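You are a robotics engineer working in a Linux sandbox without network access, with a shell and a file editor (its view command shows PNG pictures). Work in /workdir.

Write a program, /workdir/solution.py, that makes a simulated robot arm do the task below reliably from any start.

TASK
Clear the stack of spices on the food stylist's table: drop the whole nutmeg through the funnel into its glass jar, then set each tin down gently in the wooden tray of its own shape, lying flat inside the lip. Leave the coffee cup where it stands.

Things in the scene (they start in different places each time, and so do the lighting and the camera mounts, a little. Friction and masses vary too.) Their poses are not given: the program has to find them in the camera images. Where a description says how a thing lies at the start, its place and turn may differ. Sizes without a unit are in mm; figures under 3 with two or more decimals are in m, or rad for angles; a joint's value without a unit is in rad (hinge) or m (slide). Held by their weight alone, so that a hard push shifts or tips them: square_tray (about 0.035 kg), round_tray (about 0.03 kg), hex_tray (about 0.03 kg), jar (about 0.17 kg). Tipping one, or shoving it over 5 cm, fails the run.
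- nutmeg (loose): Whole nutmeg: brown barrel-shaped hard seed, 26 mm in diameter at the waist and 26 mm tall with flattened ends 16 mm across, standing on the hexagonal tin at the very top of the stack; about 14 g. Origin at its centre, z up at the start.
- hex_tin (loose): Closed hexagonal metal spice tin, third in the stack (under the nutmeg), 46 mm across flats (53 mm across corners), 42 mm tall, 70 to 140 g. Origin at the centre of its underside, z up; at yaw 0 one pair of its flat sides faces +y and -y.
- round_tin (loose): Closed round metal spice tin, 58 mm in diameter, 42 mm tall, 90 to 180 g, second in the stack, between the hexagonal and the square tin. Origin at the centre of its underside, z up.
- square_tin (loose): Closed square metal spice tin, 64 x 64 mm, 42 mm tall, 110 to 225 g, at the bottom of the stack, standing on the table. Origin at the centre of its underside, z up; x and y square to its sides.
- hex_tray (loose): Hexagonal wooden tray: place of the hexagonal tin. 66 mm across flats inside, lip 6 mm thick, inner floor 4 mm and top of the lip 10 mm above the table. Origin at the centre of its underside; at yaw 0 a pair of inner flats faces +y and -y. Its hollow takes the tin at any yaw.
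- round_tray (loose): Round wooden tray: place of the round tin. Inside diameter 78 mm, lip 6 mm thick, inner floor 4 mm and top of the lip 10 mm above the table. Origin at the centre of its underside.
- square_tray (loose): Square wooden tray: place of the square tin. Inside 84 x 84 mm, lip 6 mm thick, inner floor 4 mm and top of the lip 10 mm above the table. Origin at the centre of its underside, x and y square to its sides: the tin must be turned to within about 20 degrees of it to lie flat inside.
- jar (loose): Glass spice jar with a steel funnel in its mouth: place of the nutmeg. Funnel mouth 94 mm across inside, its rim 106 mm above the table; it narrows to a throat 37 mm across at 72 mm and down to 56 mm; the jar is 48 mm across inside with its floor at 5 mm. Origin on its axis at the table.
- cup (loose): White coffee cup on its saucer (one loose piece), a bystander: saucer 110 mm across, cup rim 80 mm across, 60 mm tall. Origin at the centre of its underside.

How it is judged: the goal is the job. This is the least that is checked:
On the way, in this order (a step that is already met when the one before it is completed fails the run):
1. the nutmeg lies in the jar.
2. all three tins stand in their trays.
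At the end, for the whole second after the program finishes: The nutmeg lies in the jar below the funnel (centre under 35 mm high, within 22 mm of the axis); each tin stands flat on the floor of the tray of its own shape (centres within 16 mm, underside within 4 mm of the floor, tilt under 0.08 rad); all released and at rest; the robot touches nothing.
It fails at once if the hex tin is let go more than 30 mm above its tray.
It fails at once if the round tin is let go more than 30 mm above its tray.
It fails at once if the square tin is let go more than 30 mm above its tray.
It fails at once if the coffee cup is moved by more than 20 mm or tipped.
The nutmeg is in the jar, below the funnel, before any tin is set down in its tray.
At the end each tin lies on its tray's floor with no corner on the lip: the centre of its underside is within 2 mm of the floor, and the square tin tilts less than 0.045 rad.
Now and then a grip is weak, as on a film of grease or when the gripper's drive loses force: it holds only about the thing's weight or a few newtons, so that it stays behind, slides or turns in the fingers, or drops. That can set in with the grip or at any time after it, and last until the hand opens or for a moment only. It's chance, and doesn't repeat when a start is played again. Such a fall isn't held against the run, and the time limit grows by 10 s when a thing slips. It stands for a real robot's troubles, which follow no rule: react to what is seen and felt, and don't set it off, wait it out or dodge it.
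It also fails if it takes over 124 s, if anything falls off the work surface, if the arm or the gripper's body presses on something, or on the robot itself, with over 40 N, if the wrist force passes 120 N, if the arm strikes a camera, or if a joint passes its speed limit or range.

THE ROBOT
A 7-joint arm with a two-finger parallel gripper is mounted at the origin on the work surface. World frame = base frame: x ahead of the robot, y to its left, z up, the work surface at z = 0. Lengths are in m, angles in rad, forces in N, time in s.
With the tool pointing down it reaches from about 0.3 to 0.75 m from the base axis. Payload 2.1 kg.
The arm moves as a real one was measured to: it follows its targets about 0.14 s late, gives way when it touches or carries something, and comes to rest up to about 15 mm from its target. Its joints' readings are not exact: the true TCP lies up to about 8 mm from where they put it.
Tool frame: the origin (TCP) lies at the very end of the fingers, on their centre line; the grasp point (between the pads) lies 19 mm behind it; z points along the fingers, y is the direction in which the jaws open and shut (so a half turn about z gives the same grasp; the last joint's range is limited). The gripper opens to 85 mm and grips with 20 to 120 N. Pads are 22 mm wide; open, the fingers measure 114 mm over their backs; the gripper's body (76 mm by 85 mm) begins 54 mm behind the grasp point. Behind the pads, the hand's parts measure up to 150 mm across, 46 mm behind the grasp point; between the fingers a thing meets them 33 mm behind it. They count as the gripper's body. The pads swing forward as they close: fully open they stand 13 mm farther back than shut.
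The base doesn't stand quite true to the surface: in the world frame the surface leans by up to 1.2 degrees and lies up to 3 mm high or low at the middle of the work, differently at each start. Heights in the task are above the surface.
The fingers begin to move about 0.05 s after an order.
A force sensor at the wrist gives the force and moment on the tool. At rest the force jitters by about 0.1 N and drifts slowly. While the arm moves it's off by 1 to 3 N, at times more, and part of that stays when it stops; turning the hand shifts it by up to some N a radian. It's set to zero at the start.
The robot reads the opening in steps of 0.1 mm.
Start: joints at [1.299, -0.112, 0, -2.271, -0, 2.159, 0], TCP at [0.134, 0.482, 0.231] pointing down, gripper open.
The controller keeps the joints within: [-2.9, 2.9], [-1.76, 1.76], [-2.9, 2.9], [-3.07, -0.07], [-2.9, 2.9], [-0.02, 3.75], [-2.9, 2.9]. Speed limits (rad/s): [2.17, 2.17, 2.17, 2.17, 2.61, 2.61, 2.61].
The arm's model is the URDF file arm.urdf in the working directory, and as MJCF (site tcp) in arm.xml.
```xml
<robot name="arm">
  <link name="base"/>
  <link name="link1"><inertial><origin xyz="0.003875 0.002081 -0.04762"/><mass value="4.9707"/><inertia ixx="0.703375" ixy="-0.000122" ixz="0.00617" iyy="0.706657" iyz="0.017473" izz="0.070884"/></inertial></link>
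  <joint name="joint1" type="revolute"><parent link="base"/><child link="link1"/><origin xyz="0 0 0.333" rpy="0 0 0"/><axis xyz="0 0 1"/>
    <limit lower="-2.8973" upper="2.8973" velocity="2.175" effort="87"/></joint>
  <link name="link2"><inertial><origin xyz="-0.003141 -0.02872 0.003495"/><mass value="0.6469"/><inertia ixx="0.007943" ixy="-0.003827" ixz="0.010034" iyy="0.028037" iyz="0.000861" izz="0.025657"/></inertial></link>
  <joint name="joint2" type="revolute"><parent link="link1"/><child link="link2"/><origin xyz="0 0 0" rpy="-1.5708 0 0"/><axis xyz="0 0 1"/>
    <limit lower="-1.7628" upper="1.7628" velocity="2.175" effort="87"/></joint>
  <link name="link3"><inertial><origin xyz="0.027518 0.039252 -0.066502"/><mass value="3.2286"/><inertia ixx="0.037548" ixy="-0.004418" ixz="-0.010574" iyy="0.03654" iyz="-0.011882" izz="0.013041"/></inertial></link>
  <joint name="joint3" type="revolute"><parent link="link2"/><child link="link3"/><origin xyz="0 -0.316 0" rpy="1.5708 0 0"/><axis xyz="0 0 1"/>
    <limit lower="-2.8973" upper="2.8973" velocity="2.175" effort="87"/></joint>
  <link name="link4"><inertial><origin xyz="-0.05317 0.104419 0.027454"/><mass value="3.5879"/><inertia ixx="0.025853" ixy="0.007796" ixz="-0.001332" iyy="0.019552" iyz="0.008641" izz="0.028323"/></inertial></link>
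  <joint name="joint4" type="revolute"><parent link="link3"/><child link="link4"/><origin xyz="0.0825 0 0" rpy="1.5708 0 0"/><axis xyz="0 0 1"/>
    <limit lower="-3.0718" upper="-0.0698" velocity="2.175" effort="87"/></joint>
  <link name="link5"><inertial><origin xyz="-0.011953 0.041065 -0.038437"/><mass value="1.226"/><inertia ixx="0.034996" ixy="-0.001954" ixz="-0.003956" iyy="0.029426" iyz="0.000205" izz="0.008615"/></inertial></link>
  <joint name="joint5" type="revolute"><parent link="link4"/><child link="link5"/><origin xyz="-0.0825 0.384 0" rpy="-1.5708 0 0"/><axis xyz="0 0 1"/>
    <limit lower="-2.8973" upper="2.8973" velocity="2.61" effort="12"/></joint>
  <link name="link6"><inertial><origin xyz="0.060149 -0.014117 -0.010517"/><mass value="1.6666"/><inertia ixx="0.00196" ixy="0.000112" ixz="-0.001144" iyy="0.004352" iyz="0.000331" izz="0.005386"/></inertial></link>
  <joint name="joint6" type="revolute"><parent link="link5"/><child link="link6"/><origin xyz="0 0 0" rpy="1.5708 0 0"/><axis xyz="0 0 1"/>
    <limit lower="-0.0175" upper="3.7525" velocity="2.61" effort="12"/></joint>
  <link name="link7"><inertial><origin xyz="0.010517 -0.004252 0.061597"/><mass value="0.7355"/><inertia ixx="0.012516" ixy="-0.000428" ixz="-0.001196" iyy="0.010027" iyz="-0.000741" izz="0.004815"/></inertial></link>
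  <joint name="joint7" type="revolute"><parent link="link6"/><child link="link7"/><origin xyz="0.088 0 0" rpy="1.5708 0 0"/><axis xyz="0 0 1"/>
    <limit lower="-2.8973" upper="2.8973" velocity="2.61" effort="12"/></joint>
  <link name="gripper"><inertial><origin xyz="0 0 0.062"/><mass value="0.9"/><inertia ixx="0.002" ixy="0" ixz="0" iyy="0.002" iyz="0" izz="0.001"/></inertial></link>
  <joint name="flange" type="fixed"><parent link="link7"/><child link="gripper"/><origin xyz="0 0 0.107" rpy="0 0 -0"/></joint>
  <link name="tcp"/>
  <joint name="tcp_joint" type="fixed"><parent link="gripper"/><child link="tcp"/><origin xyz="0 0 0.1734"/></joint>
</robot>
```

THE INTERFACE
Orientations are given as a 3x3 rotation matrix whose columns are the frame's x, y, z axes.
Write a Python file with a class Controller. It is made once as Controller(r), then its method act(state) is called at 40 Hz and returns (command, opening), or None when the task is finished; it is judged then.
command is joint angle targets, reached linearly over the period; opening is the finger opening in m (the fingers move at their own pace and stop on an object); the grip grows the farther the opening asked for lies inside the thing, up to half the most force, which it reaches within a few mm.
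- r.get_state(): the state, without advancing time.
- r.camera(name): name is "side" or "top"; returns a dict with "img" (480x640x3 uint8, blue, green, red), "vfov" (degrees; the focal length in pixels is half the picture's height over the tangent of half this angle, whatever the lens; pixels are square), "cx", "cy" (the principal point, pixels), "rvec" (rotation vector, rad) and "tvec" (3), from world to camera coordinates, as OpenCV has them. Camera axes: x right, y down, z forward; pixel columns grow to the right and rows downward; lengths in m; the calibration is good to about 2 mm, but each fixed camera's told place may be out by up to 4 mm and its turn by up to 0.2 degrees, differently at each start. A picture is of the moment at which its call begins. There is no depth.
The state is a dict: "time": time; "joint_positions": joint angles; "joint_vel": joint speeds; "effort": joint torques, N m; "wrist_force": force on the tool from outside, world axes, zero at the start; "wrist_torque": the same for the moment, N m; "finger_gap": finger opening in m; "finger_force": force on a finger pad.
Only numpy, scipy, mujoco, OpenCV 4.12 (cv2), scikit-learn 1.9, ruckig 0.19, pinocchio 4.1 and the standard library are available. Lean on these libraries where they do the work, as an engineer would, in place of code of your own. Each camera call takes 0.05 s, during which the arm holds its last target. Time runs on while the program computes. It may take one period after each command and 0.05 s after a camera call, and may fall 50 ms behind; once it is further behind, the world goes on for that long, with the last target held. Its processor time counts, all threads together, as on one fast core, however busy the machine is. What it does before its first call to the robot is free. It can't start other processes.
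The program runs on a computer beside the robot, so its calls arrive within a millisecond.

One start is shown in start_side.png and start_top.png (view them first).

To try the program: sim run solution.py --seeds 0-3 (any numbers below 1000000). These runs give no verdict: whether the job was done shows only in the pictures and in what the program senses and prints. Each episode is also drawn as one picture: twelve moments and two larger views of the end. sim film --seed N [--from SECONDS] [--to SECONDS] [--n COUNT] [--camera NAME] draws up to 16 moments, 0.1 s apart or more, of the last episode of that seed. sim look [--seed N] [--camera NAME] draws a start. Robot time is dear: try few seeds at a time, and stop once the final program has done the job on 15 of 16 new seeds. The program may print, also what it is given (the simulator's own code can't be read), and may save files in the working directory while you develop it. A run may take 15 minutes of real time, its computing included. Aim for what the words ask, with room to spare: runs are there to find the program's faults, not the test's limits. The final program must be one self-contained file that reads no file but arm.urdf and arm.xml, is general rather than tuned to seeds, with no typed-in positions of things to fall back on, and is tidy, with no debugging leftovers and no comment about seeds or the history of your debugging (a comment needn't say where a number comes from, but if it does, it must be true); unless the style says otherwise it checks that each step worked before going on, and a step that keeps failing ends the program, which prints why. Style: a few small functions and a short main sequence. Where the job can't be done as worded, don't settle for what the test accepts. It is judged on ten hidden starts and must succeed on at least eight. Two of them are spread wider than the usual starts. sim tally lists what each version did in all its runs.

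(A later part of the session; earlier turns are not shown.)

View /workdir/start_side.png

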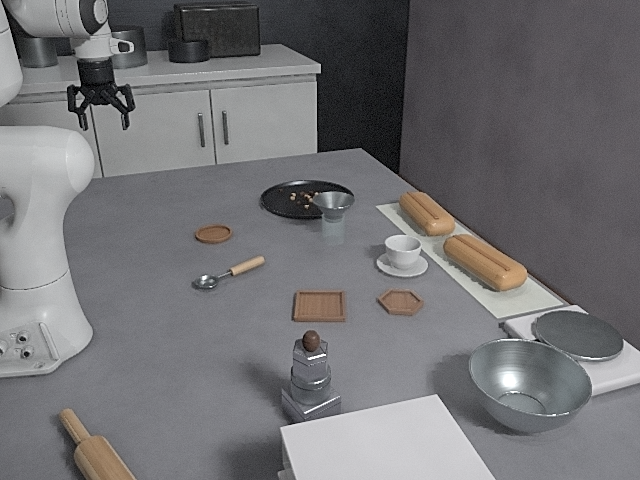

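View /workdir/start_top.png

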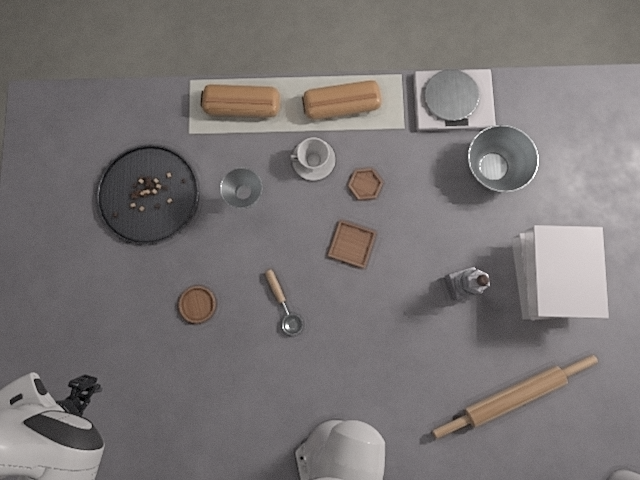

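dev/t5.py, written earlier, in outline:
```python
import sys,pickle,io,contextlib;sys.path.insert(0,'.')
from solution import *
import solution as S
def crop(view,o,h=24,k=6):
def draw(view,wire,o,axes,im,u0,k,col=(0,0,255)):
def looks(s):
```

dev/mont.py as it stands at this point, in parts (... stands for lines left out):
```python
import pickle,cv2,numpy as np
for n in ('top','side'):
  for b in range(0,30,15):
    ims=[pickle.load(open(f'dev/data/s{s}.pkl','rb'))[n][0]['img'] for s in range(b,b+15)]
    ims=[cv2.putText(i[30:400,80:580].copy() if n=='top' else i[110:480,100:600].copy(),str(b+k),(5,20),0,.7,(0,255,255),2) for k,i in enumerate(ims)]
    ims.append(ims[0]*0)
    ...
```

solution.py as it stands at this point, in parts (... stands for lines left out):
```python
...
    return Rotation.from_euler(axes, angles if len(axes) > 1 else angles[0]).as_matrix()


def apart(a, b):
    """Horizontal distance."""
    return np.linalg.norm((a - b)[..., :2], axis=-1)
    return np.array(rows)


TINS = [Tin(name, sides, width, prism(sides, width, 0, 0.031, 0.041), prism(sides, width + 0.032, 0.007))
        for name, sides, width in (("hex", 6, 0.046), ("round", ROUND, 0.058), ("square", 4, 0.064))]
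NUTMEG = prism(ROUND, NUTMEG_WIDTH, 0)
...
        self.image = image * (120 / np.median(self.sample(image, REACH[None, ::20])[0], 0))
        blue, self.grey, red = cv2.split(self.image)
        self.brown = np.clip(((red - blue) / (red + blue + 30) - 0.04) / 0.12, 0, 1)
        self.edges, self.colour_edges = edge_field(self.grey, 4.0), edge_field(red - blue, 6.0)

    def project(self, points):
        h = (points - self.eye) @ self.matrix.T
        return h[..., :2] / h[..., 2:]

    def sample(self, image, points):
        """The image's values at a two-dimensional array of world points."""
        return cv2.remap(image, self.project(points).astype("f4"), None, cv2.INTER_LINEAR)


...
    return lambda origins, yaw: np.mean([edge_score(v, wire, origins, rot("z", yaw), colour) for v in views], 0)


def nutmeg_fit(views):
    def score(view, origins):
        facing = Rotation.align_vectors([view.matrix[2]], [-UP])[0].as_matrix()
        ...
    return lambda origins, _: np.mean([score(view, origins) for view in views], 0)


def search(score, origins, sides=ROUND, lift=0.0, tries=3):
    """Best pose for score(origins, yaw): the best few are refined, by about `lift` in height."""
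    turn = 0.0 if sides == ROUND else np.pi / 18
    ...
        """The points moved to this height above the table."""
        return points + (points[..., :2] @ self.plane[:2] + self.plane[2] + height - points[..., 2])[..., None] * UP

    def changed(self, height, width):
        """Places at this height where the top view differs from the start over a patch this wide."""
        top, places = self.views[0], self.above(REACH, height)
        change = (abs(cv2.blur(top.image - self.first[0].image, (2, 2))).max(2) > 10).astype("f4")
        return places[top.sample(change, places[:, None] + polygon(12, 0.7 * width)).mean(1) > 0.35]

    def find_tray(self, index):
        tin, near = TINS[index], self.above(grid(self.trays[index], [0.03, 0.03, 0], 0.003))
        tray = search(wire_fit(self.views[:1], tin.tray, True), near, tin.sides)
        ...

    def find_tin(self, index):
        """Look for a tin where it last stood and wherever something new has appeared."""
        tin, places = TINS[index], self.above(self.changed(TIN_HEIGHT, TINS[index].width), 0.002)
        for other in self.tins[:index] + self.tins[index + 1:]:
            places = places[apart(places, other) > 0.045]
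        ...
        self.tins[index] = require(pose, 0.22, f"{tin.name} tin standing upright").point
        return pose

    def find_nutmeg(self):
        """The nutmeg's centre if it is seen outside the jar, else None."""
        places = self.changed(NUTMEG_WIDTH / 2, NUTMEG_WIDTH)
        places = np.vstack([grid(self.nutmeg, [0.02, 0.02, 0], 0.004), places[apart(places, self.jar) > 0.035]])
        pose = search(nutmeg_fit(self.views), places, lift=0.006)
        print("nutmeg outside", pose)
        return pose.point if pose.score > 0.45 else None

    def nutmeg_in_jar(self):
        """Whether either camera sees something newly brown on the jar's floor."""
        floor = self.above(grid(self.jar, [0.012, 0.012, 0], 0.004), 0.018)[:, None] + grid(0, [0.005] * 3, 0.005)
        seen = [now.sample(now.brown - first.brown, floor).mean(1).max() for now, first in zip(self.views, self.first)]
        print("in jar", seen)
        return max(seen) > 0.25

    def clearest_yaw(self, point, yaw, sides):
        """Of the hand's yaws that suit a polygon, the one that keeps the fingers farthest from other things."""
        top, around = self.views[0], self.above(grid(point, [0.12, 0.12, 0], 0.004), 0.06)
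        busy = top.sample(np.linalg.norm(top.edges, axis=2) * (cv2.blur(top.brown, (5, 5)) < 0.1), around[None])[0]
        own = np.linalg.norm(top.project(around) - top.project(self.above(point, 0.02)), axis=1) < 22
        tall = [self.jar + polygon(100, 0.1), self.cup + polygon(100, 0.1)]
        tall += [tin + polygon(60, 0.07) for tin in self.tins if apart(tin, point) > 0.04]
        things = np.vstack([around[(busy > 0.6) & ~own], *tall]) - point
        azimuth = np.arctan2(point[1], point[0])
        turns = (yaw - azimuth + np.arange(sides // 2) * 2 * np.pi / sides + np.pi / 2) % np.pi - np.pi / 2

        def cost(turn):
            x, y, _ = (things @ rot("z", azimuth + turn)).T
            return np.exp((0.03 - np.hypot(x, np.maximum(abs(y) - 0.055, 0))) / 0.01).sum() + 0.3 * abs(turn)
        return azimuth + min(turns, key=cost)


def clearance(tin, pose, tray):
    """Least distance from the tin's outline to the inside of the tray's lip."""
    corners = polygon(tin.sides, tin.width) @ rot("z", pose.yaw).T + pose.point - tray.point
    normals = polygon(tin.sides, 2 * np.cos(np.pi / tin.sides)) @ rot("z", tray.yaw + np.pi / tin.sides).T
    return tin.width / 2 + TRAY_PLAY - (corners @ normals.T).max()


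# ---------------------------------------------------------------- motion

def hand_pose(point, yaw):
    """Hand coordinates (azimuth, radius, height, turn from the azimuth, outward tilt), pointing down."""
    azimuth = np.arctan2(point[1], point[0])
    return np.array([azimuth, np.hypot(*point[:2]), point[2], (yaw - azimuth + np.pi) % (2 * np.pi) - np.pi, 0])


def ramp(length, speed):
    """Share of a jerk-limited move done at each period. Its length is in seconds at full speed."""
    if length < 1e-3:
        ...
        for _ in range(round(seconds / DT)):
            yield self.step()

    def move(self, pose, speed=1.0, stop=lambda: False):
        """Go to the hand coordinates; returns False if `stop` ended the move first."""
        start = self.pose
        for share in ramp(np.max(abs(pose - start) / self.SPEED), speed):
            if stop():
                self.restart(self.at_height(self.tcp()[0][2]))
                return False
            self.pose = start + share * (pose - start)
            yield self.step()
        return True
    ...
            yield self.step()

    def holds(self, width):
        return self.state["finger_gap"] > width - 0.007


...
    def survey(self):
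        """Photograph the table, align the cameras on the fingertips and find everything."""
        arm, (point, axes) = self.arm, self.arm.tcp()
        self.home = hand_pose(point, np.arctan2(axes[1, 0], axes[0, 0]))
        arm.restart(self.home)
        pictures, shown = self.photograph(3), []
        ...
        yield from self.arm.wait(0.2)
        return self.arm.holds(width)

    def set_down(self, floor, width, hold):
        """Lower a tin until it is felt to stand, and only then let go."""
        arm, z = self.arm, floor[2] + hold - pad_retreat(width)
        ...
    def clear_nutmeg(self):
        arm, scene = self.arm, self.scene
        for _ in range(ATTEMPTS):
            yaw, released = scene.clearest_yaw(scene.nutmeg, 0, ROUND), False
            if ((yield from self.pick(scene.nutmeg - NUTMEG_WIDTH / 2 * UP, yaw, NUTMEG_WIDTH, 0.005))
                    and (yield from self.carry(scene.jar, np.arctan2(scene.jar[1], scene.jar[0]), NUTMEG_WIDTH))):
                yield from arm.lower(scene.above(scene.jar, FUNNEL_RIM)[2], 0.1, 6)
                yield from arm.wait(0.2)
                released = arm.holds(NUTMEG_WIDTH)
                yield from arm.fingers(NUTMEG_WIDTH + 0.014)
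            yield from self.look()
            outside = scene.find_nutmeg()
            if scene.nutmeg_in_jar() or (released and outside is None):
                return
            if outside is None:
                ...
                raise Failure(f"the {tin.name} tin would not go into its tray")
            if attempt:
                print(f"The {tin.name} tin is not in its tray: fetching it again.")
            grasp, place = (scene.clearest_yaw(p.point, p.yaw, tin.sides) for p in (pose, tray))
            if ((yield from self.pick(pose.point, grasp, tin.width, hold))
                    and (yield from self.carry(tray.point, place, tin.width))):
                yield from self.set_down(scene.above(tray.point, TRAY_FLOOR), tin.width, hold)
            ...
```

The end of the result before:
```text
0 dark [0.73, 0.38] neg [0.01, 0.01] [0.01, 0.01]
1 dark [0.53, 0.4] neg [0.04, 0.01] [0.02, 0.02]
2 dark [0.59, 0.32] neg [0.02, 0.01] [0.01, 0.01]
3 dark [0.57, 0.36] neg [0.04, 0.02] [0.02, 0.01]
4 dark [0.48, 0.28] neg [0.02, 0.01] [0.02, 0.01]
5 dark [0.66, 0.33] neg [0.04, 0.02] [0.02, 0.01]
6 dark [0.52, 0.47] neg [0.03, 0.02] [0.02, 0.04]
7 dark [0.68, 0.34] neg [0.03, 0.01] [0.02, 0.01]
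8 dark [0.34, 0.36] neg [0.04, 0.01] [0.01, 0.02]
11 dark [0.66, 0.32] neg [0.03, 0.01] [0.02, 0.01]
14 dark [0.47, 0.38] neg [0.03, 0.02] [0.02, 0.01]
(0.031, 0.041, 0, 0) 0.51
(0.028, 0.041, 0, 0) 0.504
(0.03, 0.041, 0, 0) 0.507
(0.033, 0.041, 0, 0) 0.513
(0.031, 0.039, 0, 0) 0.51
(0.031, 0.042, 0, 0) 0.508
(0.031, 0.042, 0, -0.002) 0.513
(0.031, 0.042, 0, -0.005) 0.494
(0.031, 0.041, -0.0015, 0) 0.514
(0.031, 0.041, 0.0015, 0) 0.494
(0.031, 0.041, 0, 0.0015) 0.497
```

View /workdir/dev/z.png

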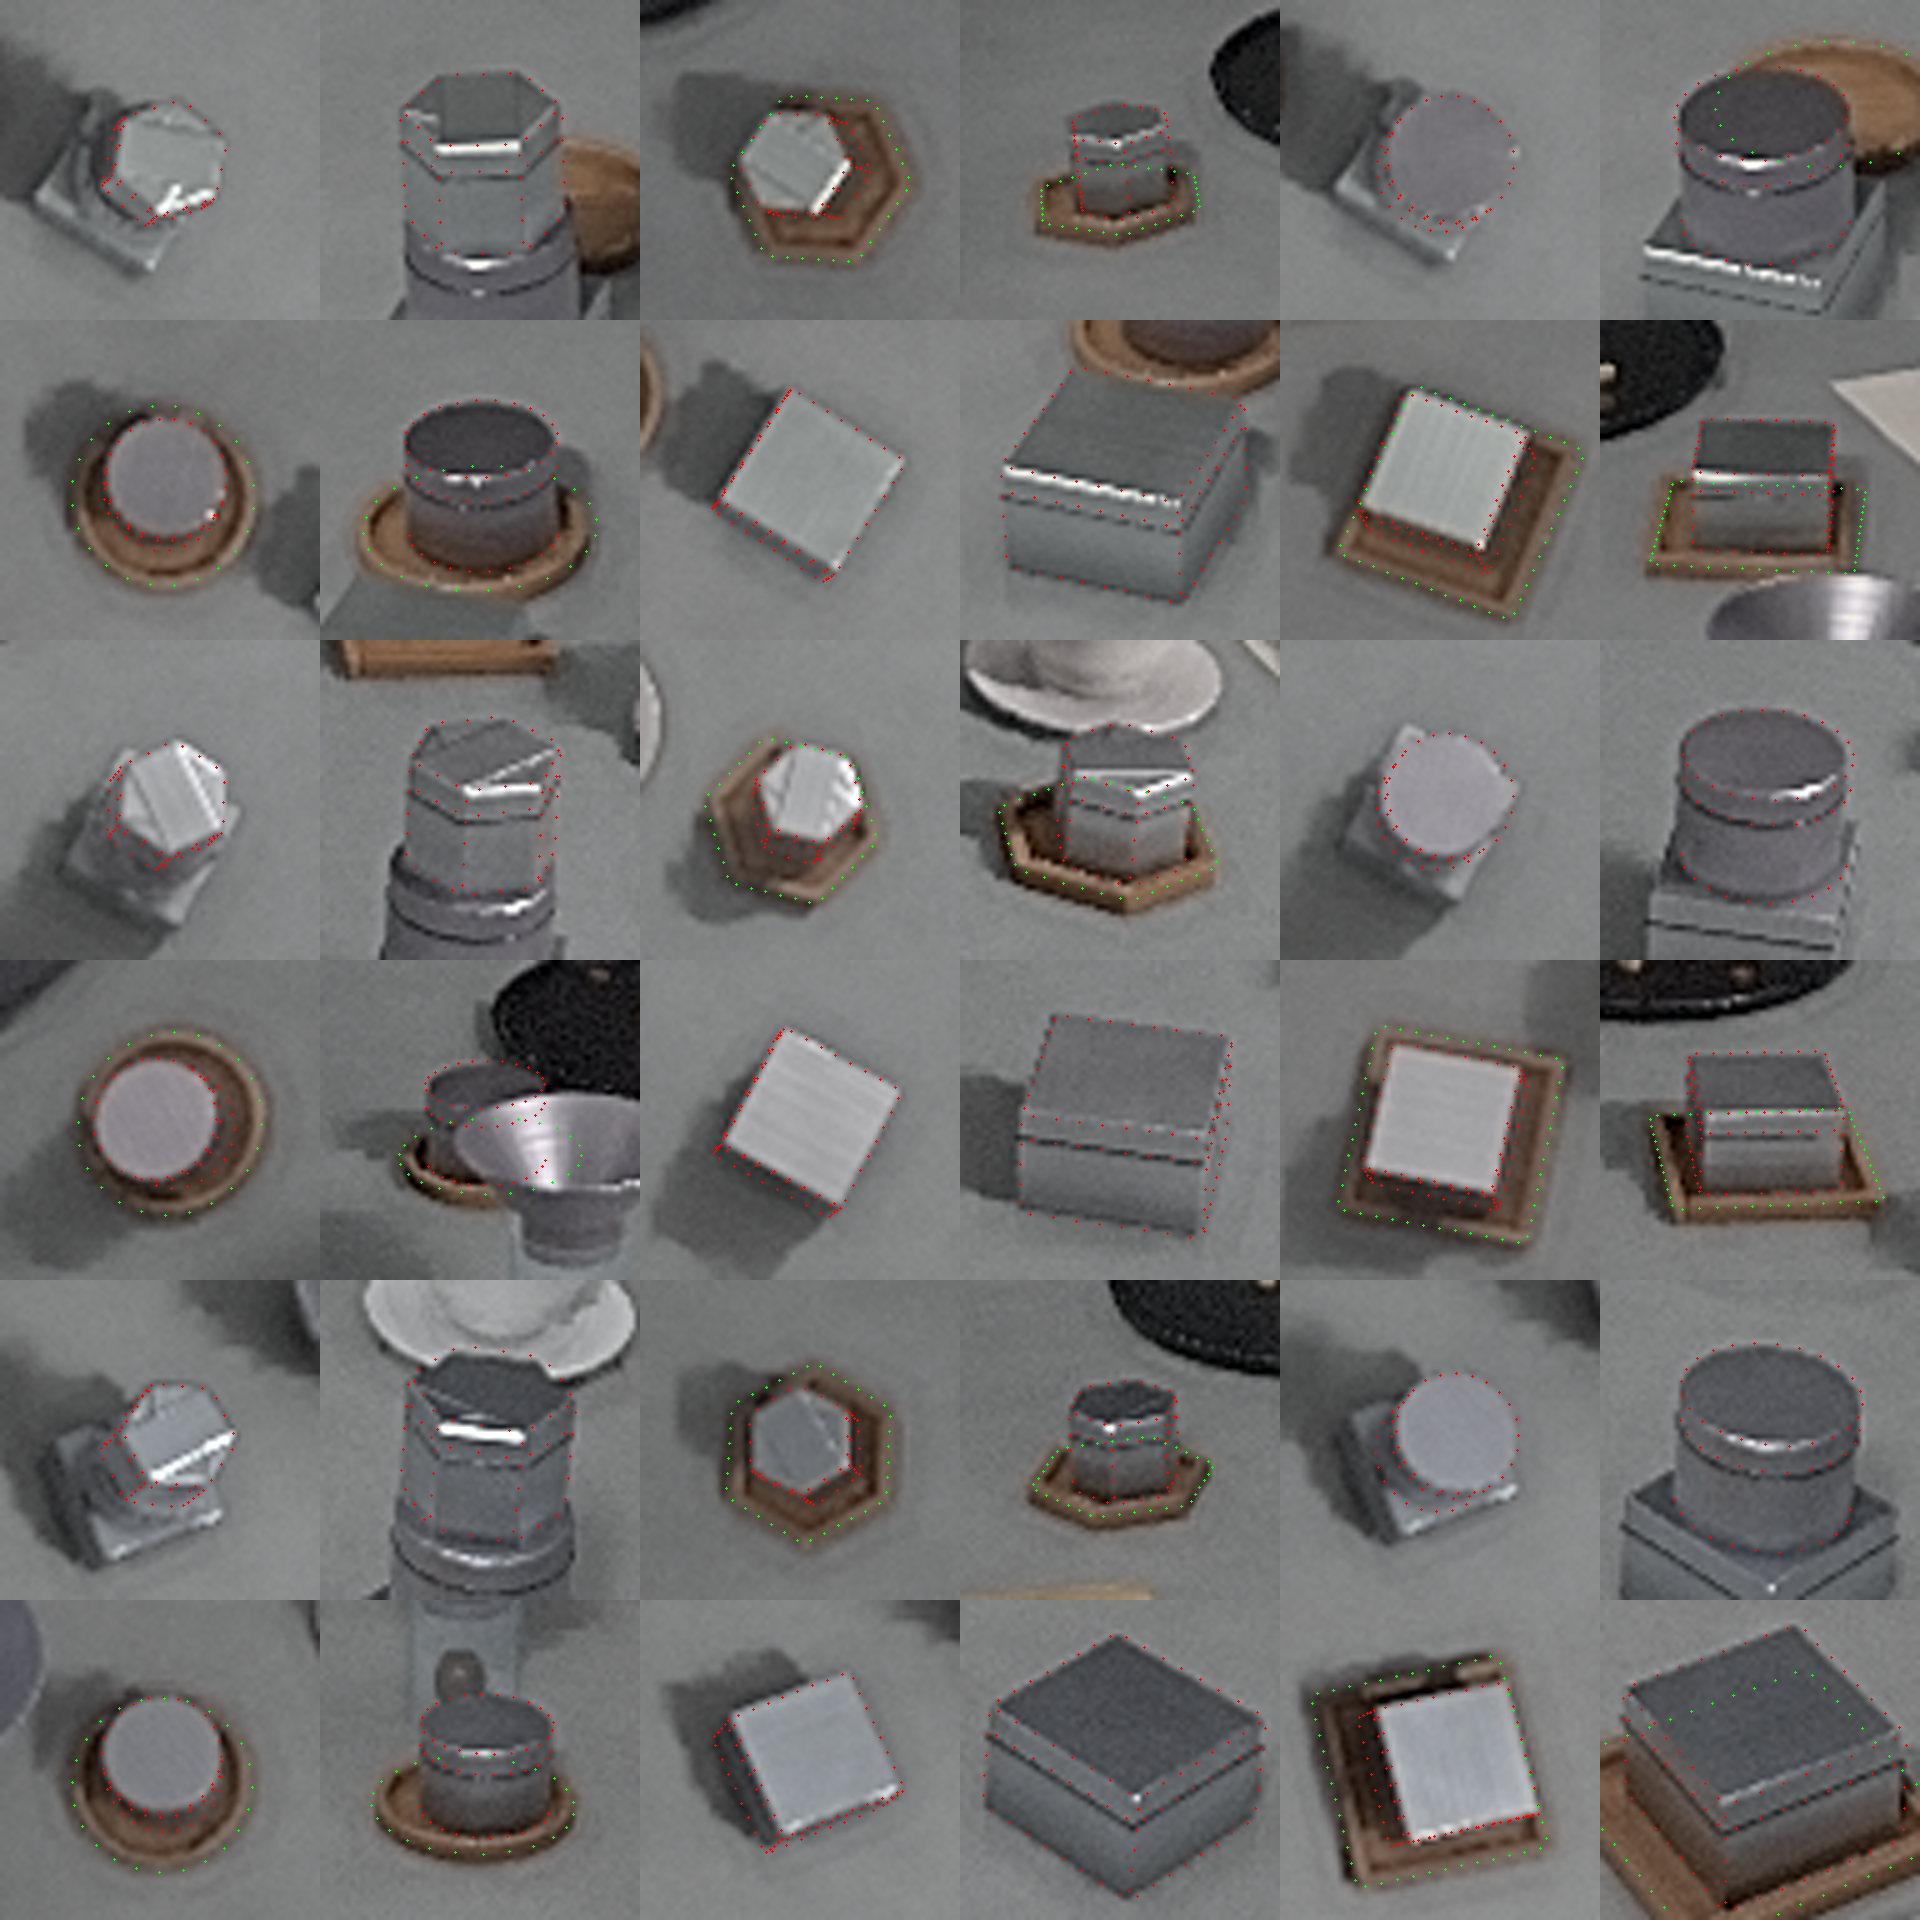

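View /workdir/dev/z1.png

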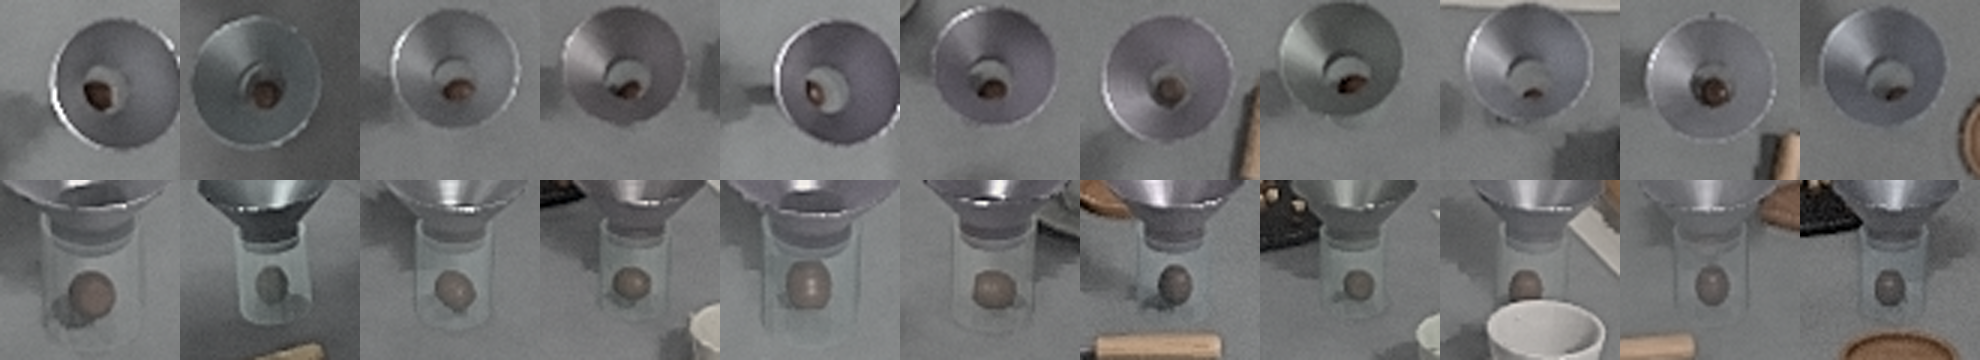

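```bash
cd /workdir; python - <<'E'
exec(open('dev/ed.py').read())
rep('prism(sides, width, 0, 0.031, 0.041)','prism(sides, width - 0.001, 0, 0.032, 0.041)')
between('def nutmeg_fit','def search','''def nutmeg_fit(views, masks=(1, 1)):
    def score(view, mask, origins):
        facing = Rotation.align_vectors([view.matrix[2]], [-UP])[0].as_matrix()
        return (disc_score(view, view.brown * mask, NUTMEG_WIDTH, origins, facing)
                + edge_score(view, NUTMEG, origins, facing) / 2)
    return lambda origins, _: np.mean([score(view, mask, origins) for view, mask in zip(views, masks)], 0)


''')
between('    def changed(','    def find_tray(self','''    def changes(self):
        """For each view, where it differs from the start."""
        return [(abs(cv2.blur(now.image - first.image, (2, 2))).max(2) > 10).astype("f4")
                for now, first in zip(self.views, self.first)]

    def changed_places(self, height, width):
        """Places on the table above which, at this height, the top view has changed over this width."""
        patches = self.above(REACH, height)[:, None] + polygon(12, 0.7 * width)
        return self.above(REACH[self.views[0].sample(self.changes()[0], patches).mean(1) > 0.35])

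''')
rep('tin, places = TINS[index], self.above(self.changed(TIN_HEIGHT, TINS[index].width), 0.002)','tin = TINS[index]\n        places = self.changed_places(TIN_HEIGHT, tin.width) + TRAY_FLOOR / 2 * UP')
between('    def find_nutmeg','def clearance','''    def find_nutmeg(self):
        """The nutmeg's centre if it is seen outside the jar, else None."""
        near = grid(self.nutmeg, [0.02, 0.02, 0], 0.004)
        places = self.changed_places(NUTMEG_WIDTH / 2, NUTMEG_WIDTH) + (NUTMEG_WIDTH + TRAY_FLOOR) / 2 * UP
        places = np.vstack([near, places[apart(places, self.jar) > 0.035]])
        pose = max(search(nutmeg_fit(self.views), near, lift=0.004),
                   search(nutmeg_fit(self.views, self.changes()), places, lift=0.004), key=lambda p: p.score)
        print("nutmeg outside", pose)
        return pose.point if pose.score > 0.42 else None

    def nutmeg_in_jar(self):
        """Whether either camera sees something newly dark on the jar's floor."""
        floor = self.above(grid(self.jar, [0.012, 0.012, 0], 0.004), 0.018)[:, None] + grid(0, [0.005] * 3, 0.005)
        return any(now.sample(1 - now.grey / (first.grey + 1), floor).mean(1).max() > 0.15
                   for now, first in zip(self.views, self.first))

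    def clearest_turn(self, point, yaw, sides, usual=0.0):
        """Of the hand's turns that suit a polygon, the one that keeps the fingers farthest from other things."""
        top, around = self.views[0], self.above(grid(point, [0.12, 0.12, 0], 0.004), 0.06)
        busy = top.sample(top.outlines & (cv2.blur(top.brown, (5, 5)) < 0.1), around[None])[0] > 0.5
        own = np.linalg.norm(top.project(around) - top.project(self.above(point, 0.02)), axis=1) < 22
        tall = [centre + polygon(100, 0.1) for centre in (self.jar, self.cup)]
        tall += [tin + polygon(60, 0.07) for tin in self.tins if apart(tin, point) > 0.04]
        things, azimuth = np.vstack([around[busy & ~own], *tall]) - point, hand_pose(point)[0]
        turns = wrap(yaw - azimuth + np.arange(sides) * 2 * np.pi / sides)

        def cost(turn):
            x, y, _ = (things @ rot("z", azimuth + turn)).T
            return np.exp((0.03 - np.hypot(x, np.maximum(abs(y) - 0.055, 0))) / 0.01).sum() + 0.3 * abs(turn - usual)
        return min(turns[abs(turns) < 2.4], key=cost)

    def clearest_bend(self, start, goal):
        """The bend in a path that best keeps a load over bare table, and away from cup and jar."""
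        top = self.views[0]
        clutter = cv2.GaussianBlur(np.maximum(top.outlines, top.brown), (0, 0), 14)

        def cost(bend):
            azimuth, radius = curve(start, goal, bend, np.linspace(0, 1, 30)[:, None]).T[:2]
            if radius.min() < min(0.35, start[1]) or radius.max() > max(0.7, start[1], goal[1]) + 0.001:
                return np.inf
            path = np.c_[radius * np.cos(azimuth), radius * np.sin(azimuth), 0 * radius]
            risk = 10 * top.sample(clutter, path[None])[0]
            risk += sum(10 * np.exp(-(apart(path, centre) / 0.08) ** 2) for centre in (self.jar, self.cup))
            return apart(path[1:], path[:-1]) @ (1 + risk[1:])
        return min(grid(0, [0.16, 0.16, 0, 0, 0], 0.04) / [0.55, 1, 1, 1, 1], key=cost)


''')
rep('''edge_field(red - blue, 6.0)
''','''edge_field(red - blue, 6.0)
        self.outlines = np.linalg.norm(self.edges, axis=2) > 0.6
''')
rep('return cv2.remap(image, self.project(points)','return cv2.remap(np.asarray(image, "f4"), self.project(points)')
rep('def apart(','''def wrap(angle):
    return (angle + np.pi) % (2 * np.pi) - np.pi


def apart(''')
between('def hand_pose','def ramp','''def hand_pose(point, turn=0.0):
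    """Hand coordinates (azimuth, radius, height, turn from the azimuth, outward tilt), pointing down."""
    return np.array([np.arctan2(point[1], point[0]), np.hypot(*point[:2]), point[2], turn, 0])


def curve(start, goal, bend, share):
    """A point on the parabola from start to goal whose middle lies off the straight line by `bend`."""
    return start + share * (goal - start) + 4 * share * (1 - share) * bend


''')
rep('def move(self, pose, speed=1.0, stop=lambda: False):','def move(self, pose, speed=1.0, stop=lambda: False, bend=0.0):')
rep('ramp(np.max(abs(pose - start) / self.SPEED), speed)','ramp(np.max((abs(pose - start) + 3 * abs(bend)) / self.SPEED), speed)')
rep('self.pose = start + share * (pose - start)','self.pose = curve(start, pose, bend, share)')
rep('return self.state["finger_gap"] > width - 0.007','return abs(self.state["finger_gap"] - width) < 0.009')
rep('hand_pose(point, np.arctan2(axes[1, 0], axes[0, 0]))','hand_pose(point, wrap(np.arctan2(axes[1, 0], axes[0, 0]) - np.arctan2(point[1], point[0])))')
between('    def pick(','    def set_down','''    def pick(self, base, turn, width, hold):
        """Grip a thing with the fingertips `hold` above its base and lift it; True if it came along."""
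        arm, z = self.arm, base[2] + hold - pad_retreat(width)
        arm.opening = min(width + 0.028, OPEN)
        yield from arm.move(hand_pose(self.scene.above(base, TRAVEL), turn))
        yield from arm.move(arm.at_height(min(base[2] + 0.065, arm.pose[2])))
        yield from arm.wait(0.3)
        if not (yield from arm.lower(z, 0.08, 8)):
            if arm.pose[2] > z + 0.008:
                print("The fingers met something on the way down.")
                return False
            yield from arm.move(arm.at_height(arm.pose[2] + 0.005))
        yield from arm.wait(0.3)
        yield from arm.fingers(width - 0.014)
        if not arm.holds(width):
            print("The fingers did not close on the thing.")
            yield from arm.fingers(min(width + 0.028, OPEN))
            return False
        yield from arm.move(arm.at_height(self.scene.above(base, CARRY)[2]), 0.7)
        return arm.holds(width)

    def carry(self, target, turn, width):
        """Bring the load over the target; True if it is still held."""
        arm, goal = self.arm, hand_pose(self.scene.above(target, CARRY), turn)
        yield from arm.wait(0.2)
        yield from arm.move(goal, 0.55, bend=self.scene.clearest_bend(arm.pose, goal))
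        yield from arm.wait(0.2)
        return arm.holds(width)

''')
between('            yaw, released = ','                yield from arm.lower(scene.above(scene.jar','''            turn, released = scene.clearest_turn(scene.nutmeg, 0, ROUND), False
            if ((yield from self.pick(scene.nutmeg - NUTMEG_WIDTH / 2 * UP, turn, NUTMEG_WIDTH, 0.006))
                    and (yield from self.carry(scene.jar, turn, NUTMEG_WIDTH))):
''')
rep('if scene.nutmeg_in_jar() or (released and outside is None):','print(released, scene.nutmeg_in_jar())\n            if sum([released, scene.nutmeg_in_jar(), outside is None]) >= 2:  # any one sign can mislead')
rep('            grasp, place = (scene.clearest_yaw(p.point, p.yaw, tin.sides) for p in (pose, tray))\n','''            grasp = scene.clearest_turn(pose.point, pose.yaw, tin.sides)
            place = scene.clearest_turn(tray.point, tray.yaw, tin.sides, grasp)
''')
save()
E
cat > dev/t6.py <<'E'
import sys;sys.path.insert(0,'dev')
from t5 import *
import time
ims=[]
for s in range(30):
    D=pickle.load(open(f'dev/data/s{s}.pkl','rb'));V=[View(D[n][:3]) for n in('top','side')];sc=Scene(V)
    o=[]
    for f,P,p in((wire_fit(V,FUNNEL),REACH,sc.jar),(wire_fit(V,CUP),REACH,sc.cup),(nutmeg_fit(V),REACH+.139*UP,sc.nutmeg)):
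        far=apart(P,p)>.03;c=f(P,0);o+=[c[~far].max(),c[far].max(),f(p[None],0)[0],search(f,P[far],lift=.012,tries=6).score]
    print(s,np.array(o).reshape(3,4).round(2).tolist(),sc.plane*1e3)
    im=cv2.resize(V[0].image.clip(0,255).astype('u1'),None,fx=1,fy=1);pr=lambda p:V[0].project(p).astype('i4')
    def hand(p,t,col):
        R=rot('z',hand_pose(p)[0]+t);q=sc.above(p,.06);cv2.line(im,tuple(pr(q+R[:,1]*.075)),tuple(pr(q-R[:,1]*.075)),col,1)
    t0=time.process_time()
    sq=search(wire_fit(V,TINS[2].wire),grid(sc.tins[2],[.012,.012,0],.003),4,.002);g=sc.clearest_turn(sq.point,sq.yaw,4);hand(sq.point,g,(0,0,255))
    for i,t in enumerate(TINS):
        tr=sc.find_tray(i);hand(tr.point,sc.clearest_turn(tr.point,tr.yaw,t.sides,g),(0,0,255))
    for p in sc.trays+[sc.jar]:
        a,b=hand_pose(sc.nutmeg),hand_pose(p);t0=time.process_time();bd=sc.clearest_bend(a,b);t0=time.process_time()-t0
        az,r=curve(a,b,bd,np.linspace(0,1,30)[:,None]).T[:2];cv2.polylines(im,[pr(np.c_[r*np.cos(az),r*np.sin(az),0*r])],0,(0,255,0))
    ims.append(im[80:380,140:540])
print(t0)
cv2.imwrite('dev/z.png',np.vstack([np.hstack(ims[i:i+5]) for i in range(0,30,5)]))
E
OMP_NUM_THREADS=1 python dev/t6.py
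```

View /workdir/dev/z.png

```text
0 [[0.48, 0.31, 0.59, 0.37], [0.59, 0.33, 0.65, 0.38], [0.97, 0.39, 1.0, 0.43]] [ 3.91  9.52 -2.41]
1 [[0.32, 0.28, 0.47, 0.36], [0.46, 0.29, 0.63, 0.37], [0.39, 0.38, 0.57, 0.41]] [-9.46 -4.44 -3.47]
2 [[0.42, 0.31, 0.48, 0.34], [0.59, 0.31, 0.65, 0.37], [0.78, 0.37, 0.85, 0.39]] [ 6.2  12.56 -2.65]
3 [[0.48, 0.31, 0.55, 0.33], [0.59, 0.27, 0.66, 0.34], [1.11, 0.4, 1.12, 0.42]] [ 11.96  -5.85 -10.63]
4 [[0.54, 0.32, 0.6, 0.33], [0.48, 0.32, 0.57, 0.33], [0.82, 0.36, 0.92, 0.38]] [-2.22 -1.6   3.1 ]
5 [[0.49, 0.28, 0.52, 0.31], [0.61, 0.32, 0.63, 0.34], [1.0, 0.41, 1.06, 0.43]] [ 1.46 16.47 -0.41]
6 [[0.34, 0.32, 0.51, 0.33], [0.63, 0.31, 0.69, 0.34], [0.65, 0.62, 0.7, 0.68]] [-0.54  9.1   3.42]
7 [[0.33, 0.35, 0.53, 0.36], [0.57, 0.31, 0.66, 0.35], [1.17, 0.5, 1.19, 0.52]] [ 9.24  9.91 -2.06]
8 [[0.3, 0.27, 0.49, 0.32], [0.56, 0.29, 0.71, 0.36], [1.05, 0.36, 1.13, 0.38]] [-4.18 -4.01 -2.46]
9 [[0.44, 0.3, 0.46, 0.35], [0.5, 0.29, 0.55, 0.36], [0.79, 0.38, 0.81, 0.61]] [-13.22  -8.23   5.33]
10 [[0.35, 0.29, 0.52, 0.31], [0.62, 0.3, 0.67, 0.33], [0.62, 0.33, 0.73, 0.34]] [-11.61   6.36  12.68]
11 [[0.36, 0.3, 0.39, 0.35], [0.58, 0.3, 0.6, 0.32], [0.63, 0.37, 0.63, 0.43]] [ 4.28 -4.89 -2.56]
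12 [[0.35, 0.33, 0.44, 0.36], [0.46, 0.34, 0.52, 0.35], [0.65, 0.36, 0.69, 0.49]] [ 4.41 -2.1   0.33]
13 [[0.38, 0.3, 0.43, 0.33], [0.5, 0.36, 0.53, 0.39], [0.86, 0.39, 0.9, 0.42]] [-14.71   6.62   7.76]
14 [[0.4, 0.28, 0.55, 0.29], [0.58, 0.31, 0.62, 0.39], [0.74, 0.39, 0.86, 0.4]] [ 10.08 -13.42  -9.5 ]
15 [[0.4, 0.3, 0.47, 0.35], [0.55, 0.26, 0.71, 0.33], [0.89, 0.49, 1.04, 0.57]] [ 1.92 11.16 -7.03]
16 [[0.41, 0.36, 0.45, 0.36], [0.58, 0.32, 0.71, 0.33], [1.01, 0.38, 1.14, 0.4]] [ -2.   -14.59   6.17]
17 [[0.39, 0.3, 0.48, 0.32], [0.63, 0.3, 0.66, 0.35], [0.64, 0.44, 0.65, 0.48]] [ 2.56 13.08 -1.62]
18 [[0.29, 0.34, 0.53, 0.37], [0.42, 0.36, 0.5, 0.36], [0.76, 0.35, 1.02, 0.55]] [8.22 5.53 2.16]
19 [[0.43, 0.37, 0.49, 0.37], [0.69, 0.36, 0.71, 0.37], [0.97, 0.35, 1.16, 0.38]] [10.46 10.19 -6.08]
20 [[0.48, 0.31, 0.56, 0.34], [0.64, 0.28, 0.68, 0.35], [0.84, 0.49, 0.88, 0.53]] [  7.58 -12.69  -5.81]
21 [[0.56, 0.23, 0.61, 0.3], [0.37, 0.29, 0.5, 0.34], [0.54, 0.38, 0.73, 0.4]] [-15.5  -10.81   2.29]
22 [[0.46, 0.27, 0.55, 0.3], [0.64, 0.28, 0.71, 0.31], [0.62, 0.39, 0.67, 0.47]] [-11.7   -8.58   7.81]
23 [[0.46, 0.3, 0.51, 0.31], [0.43, 0.31, 0.45, 0.35], [0.77, 0.37, 0.97, 0.45]] [-0.71 -3.83  3.24]
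24 [[0.3, 0.32, 0.47, 0.45], [0.56, 0.27, 0.67, 0.36], [0.91, 0.36, 1.03, 0.39]] [ 10.5   13.02 -12.89]
25 [[0.41, 0.28, 0.46, 0.34], [0.58, 0.31, 0.62, 0.34], [0.79, 0.32, 0.81, 0.35]] [-14.4   -4.5   11.45]
26 [[0.51, 0.28, 0.52, 0.31], [0.63, 0.3, 0.65, 0.37], [0.63, 0.36, 0.69, 0.4]] [ 2.49 -4.98 -3.51]
27 [[0.41, 0.34, 0.44, 0.37], [0.46, 0.32, 0.49, 0.37], [0.78, 0.54, 0.83, 0.58]] [17.07 10.11 -7.65]
28 [[0.52, 0.32, 0.54, 0.35], [0.67, 0.29, 0.69, 0.33], [0.95, 0.33, 1.01, 0.34]] [ 4.81 -1.18 -3.57]
29 [[0.3, 0.33, 0.45, 0.34], [0.71, 0.32, 0.72, 0.36], [0.73, 0.35, 0.77, 0.42]] [ -7.62 -21.65   3.4 ]
0.025100719000008098
```

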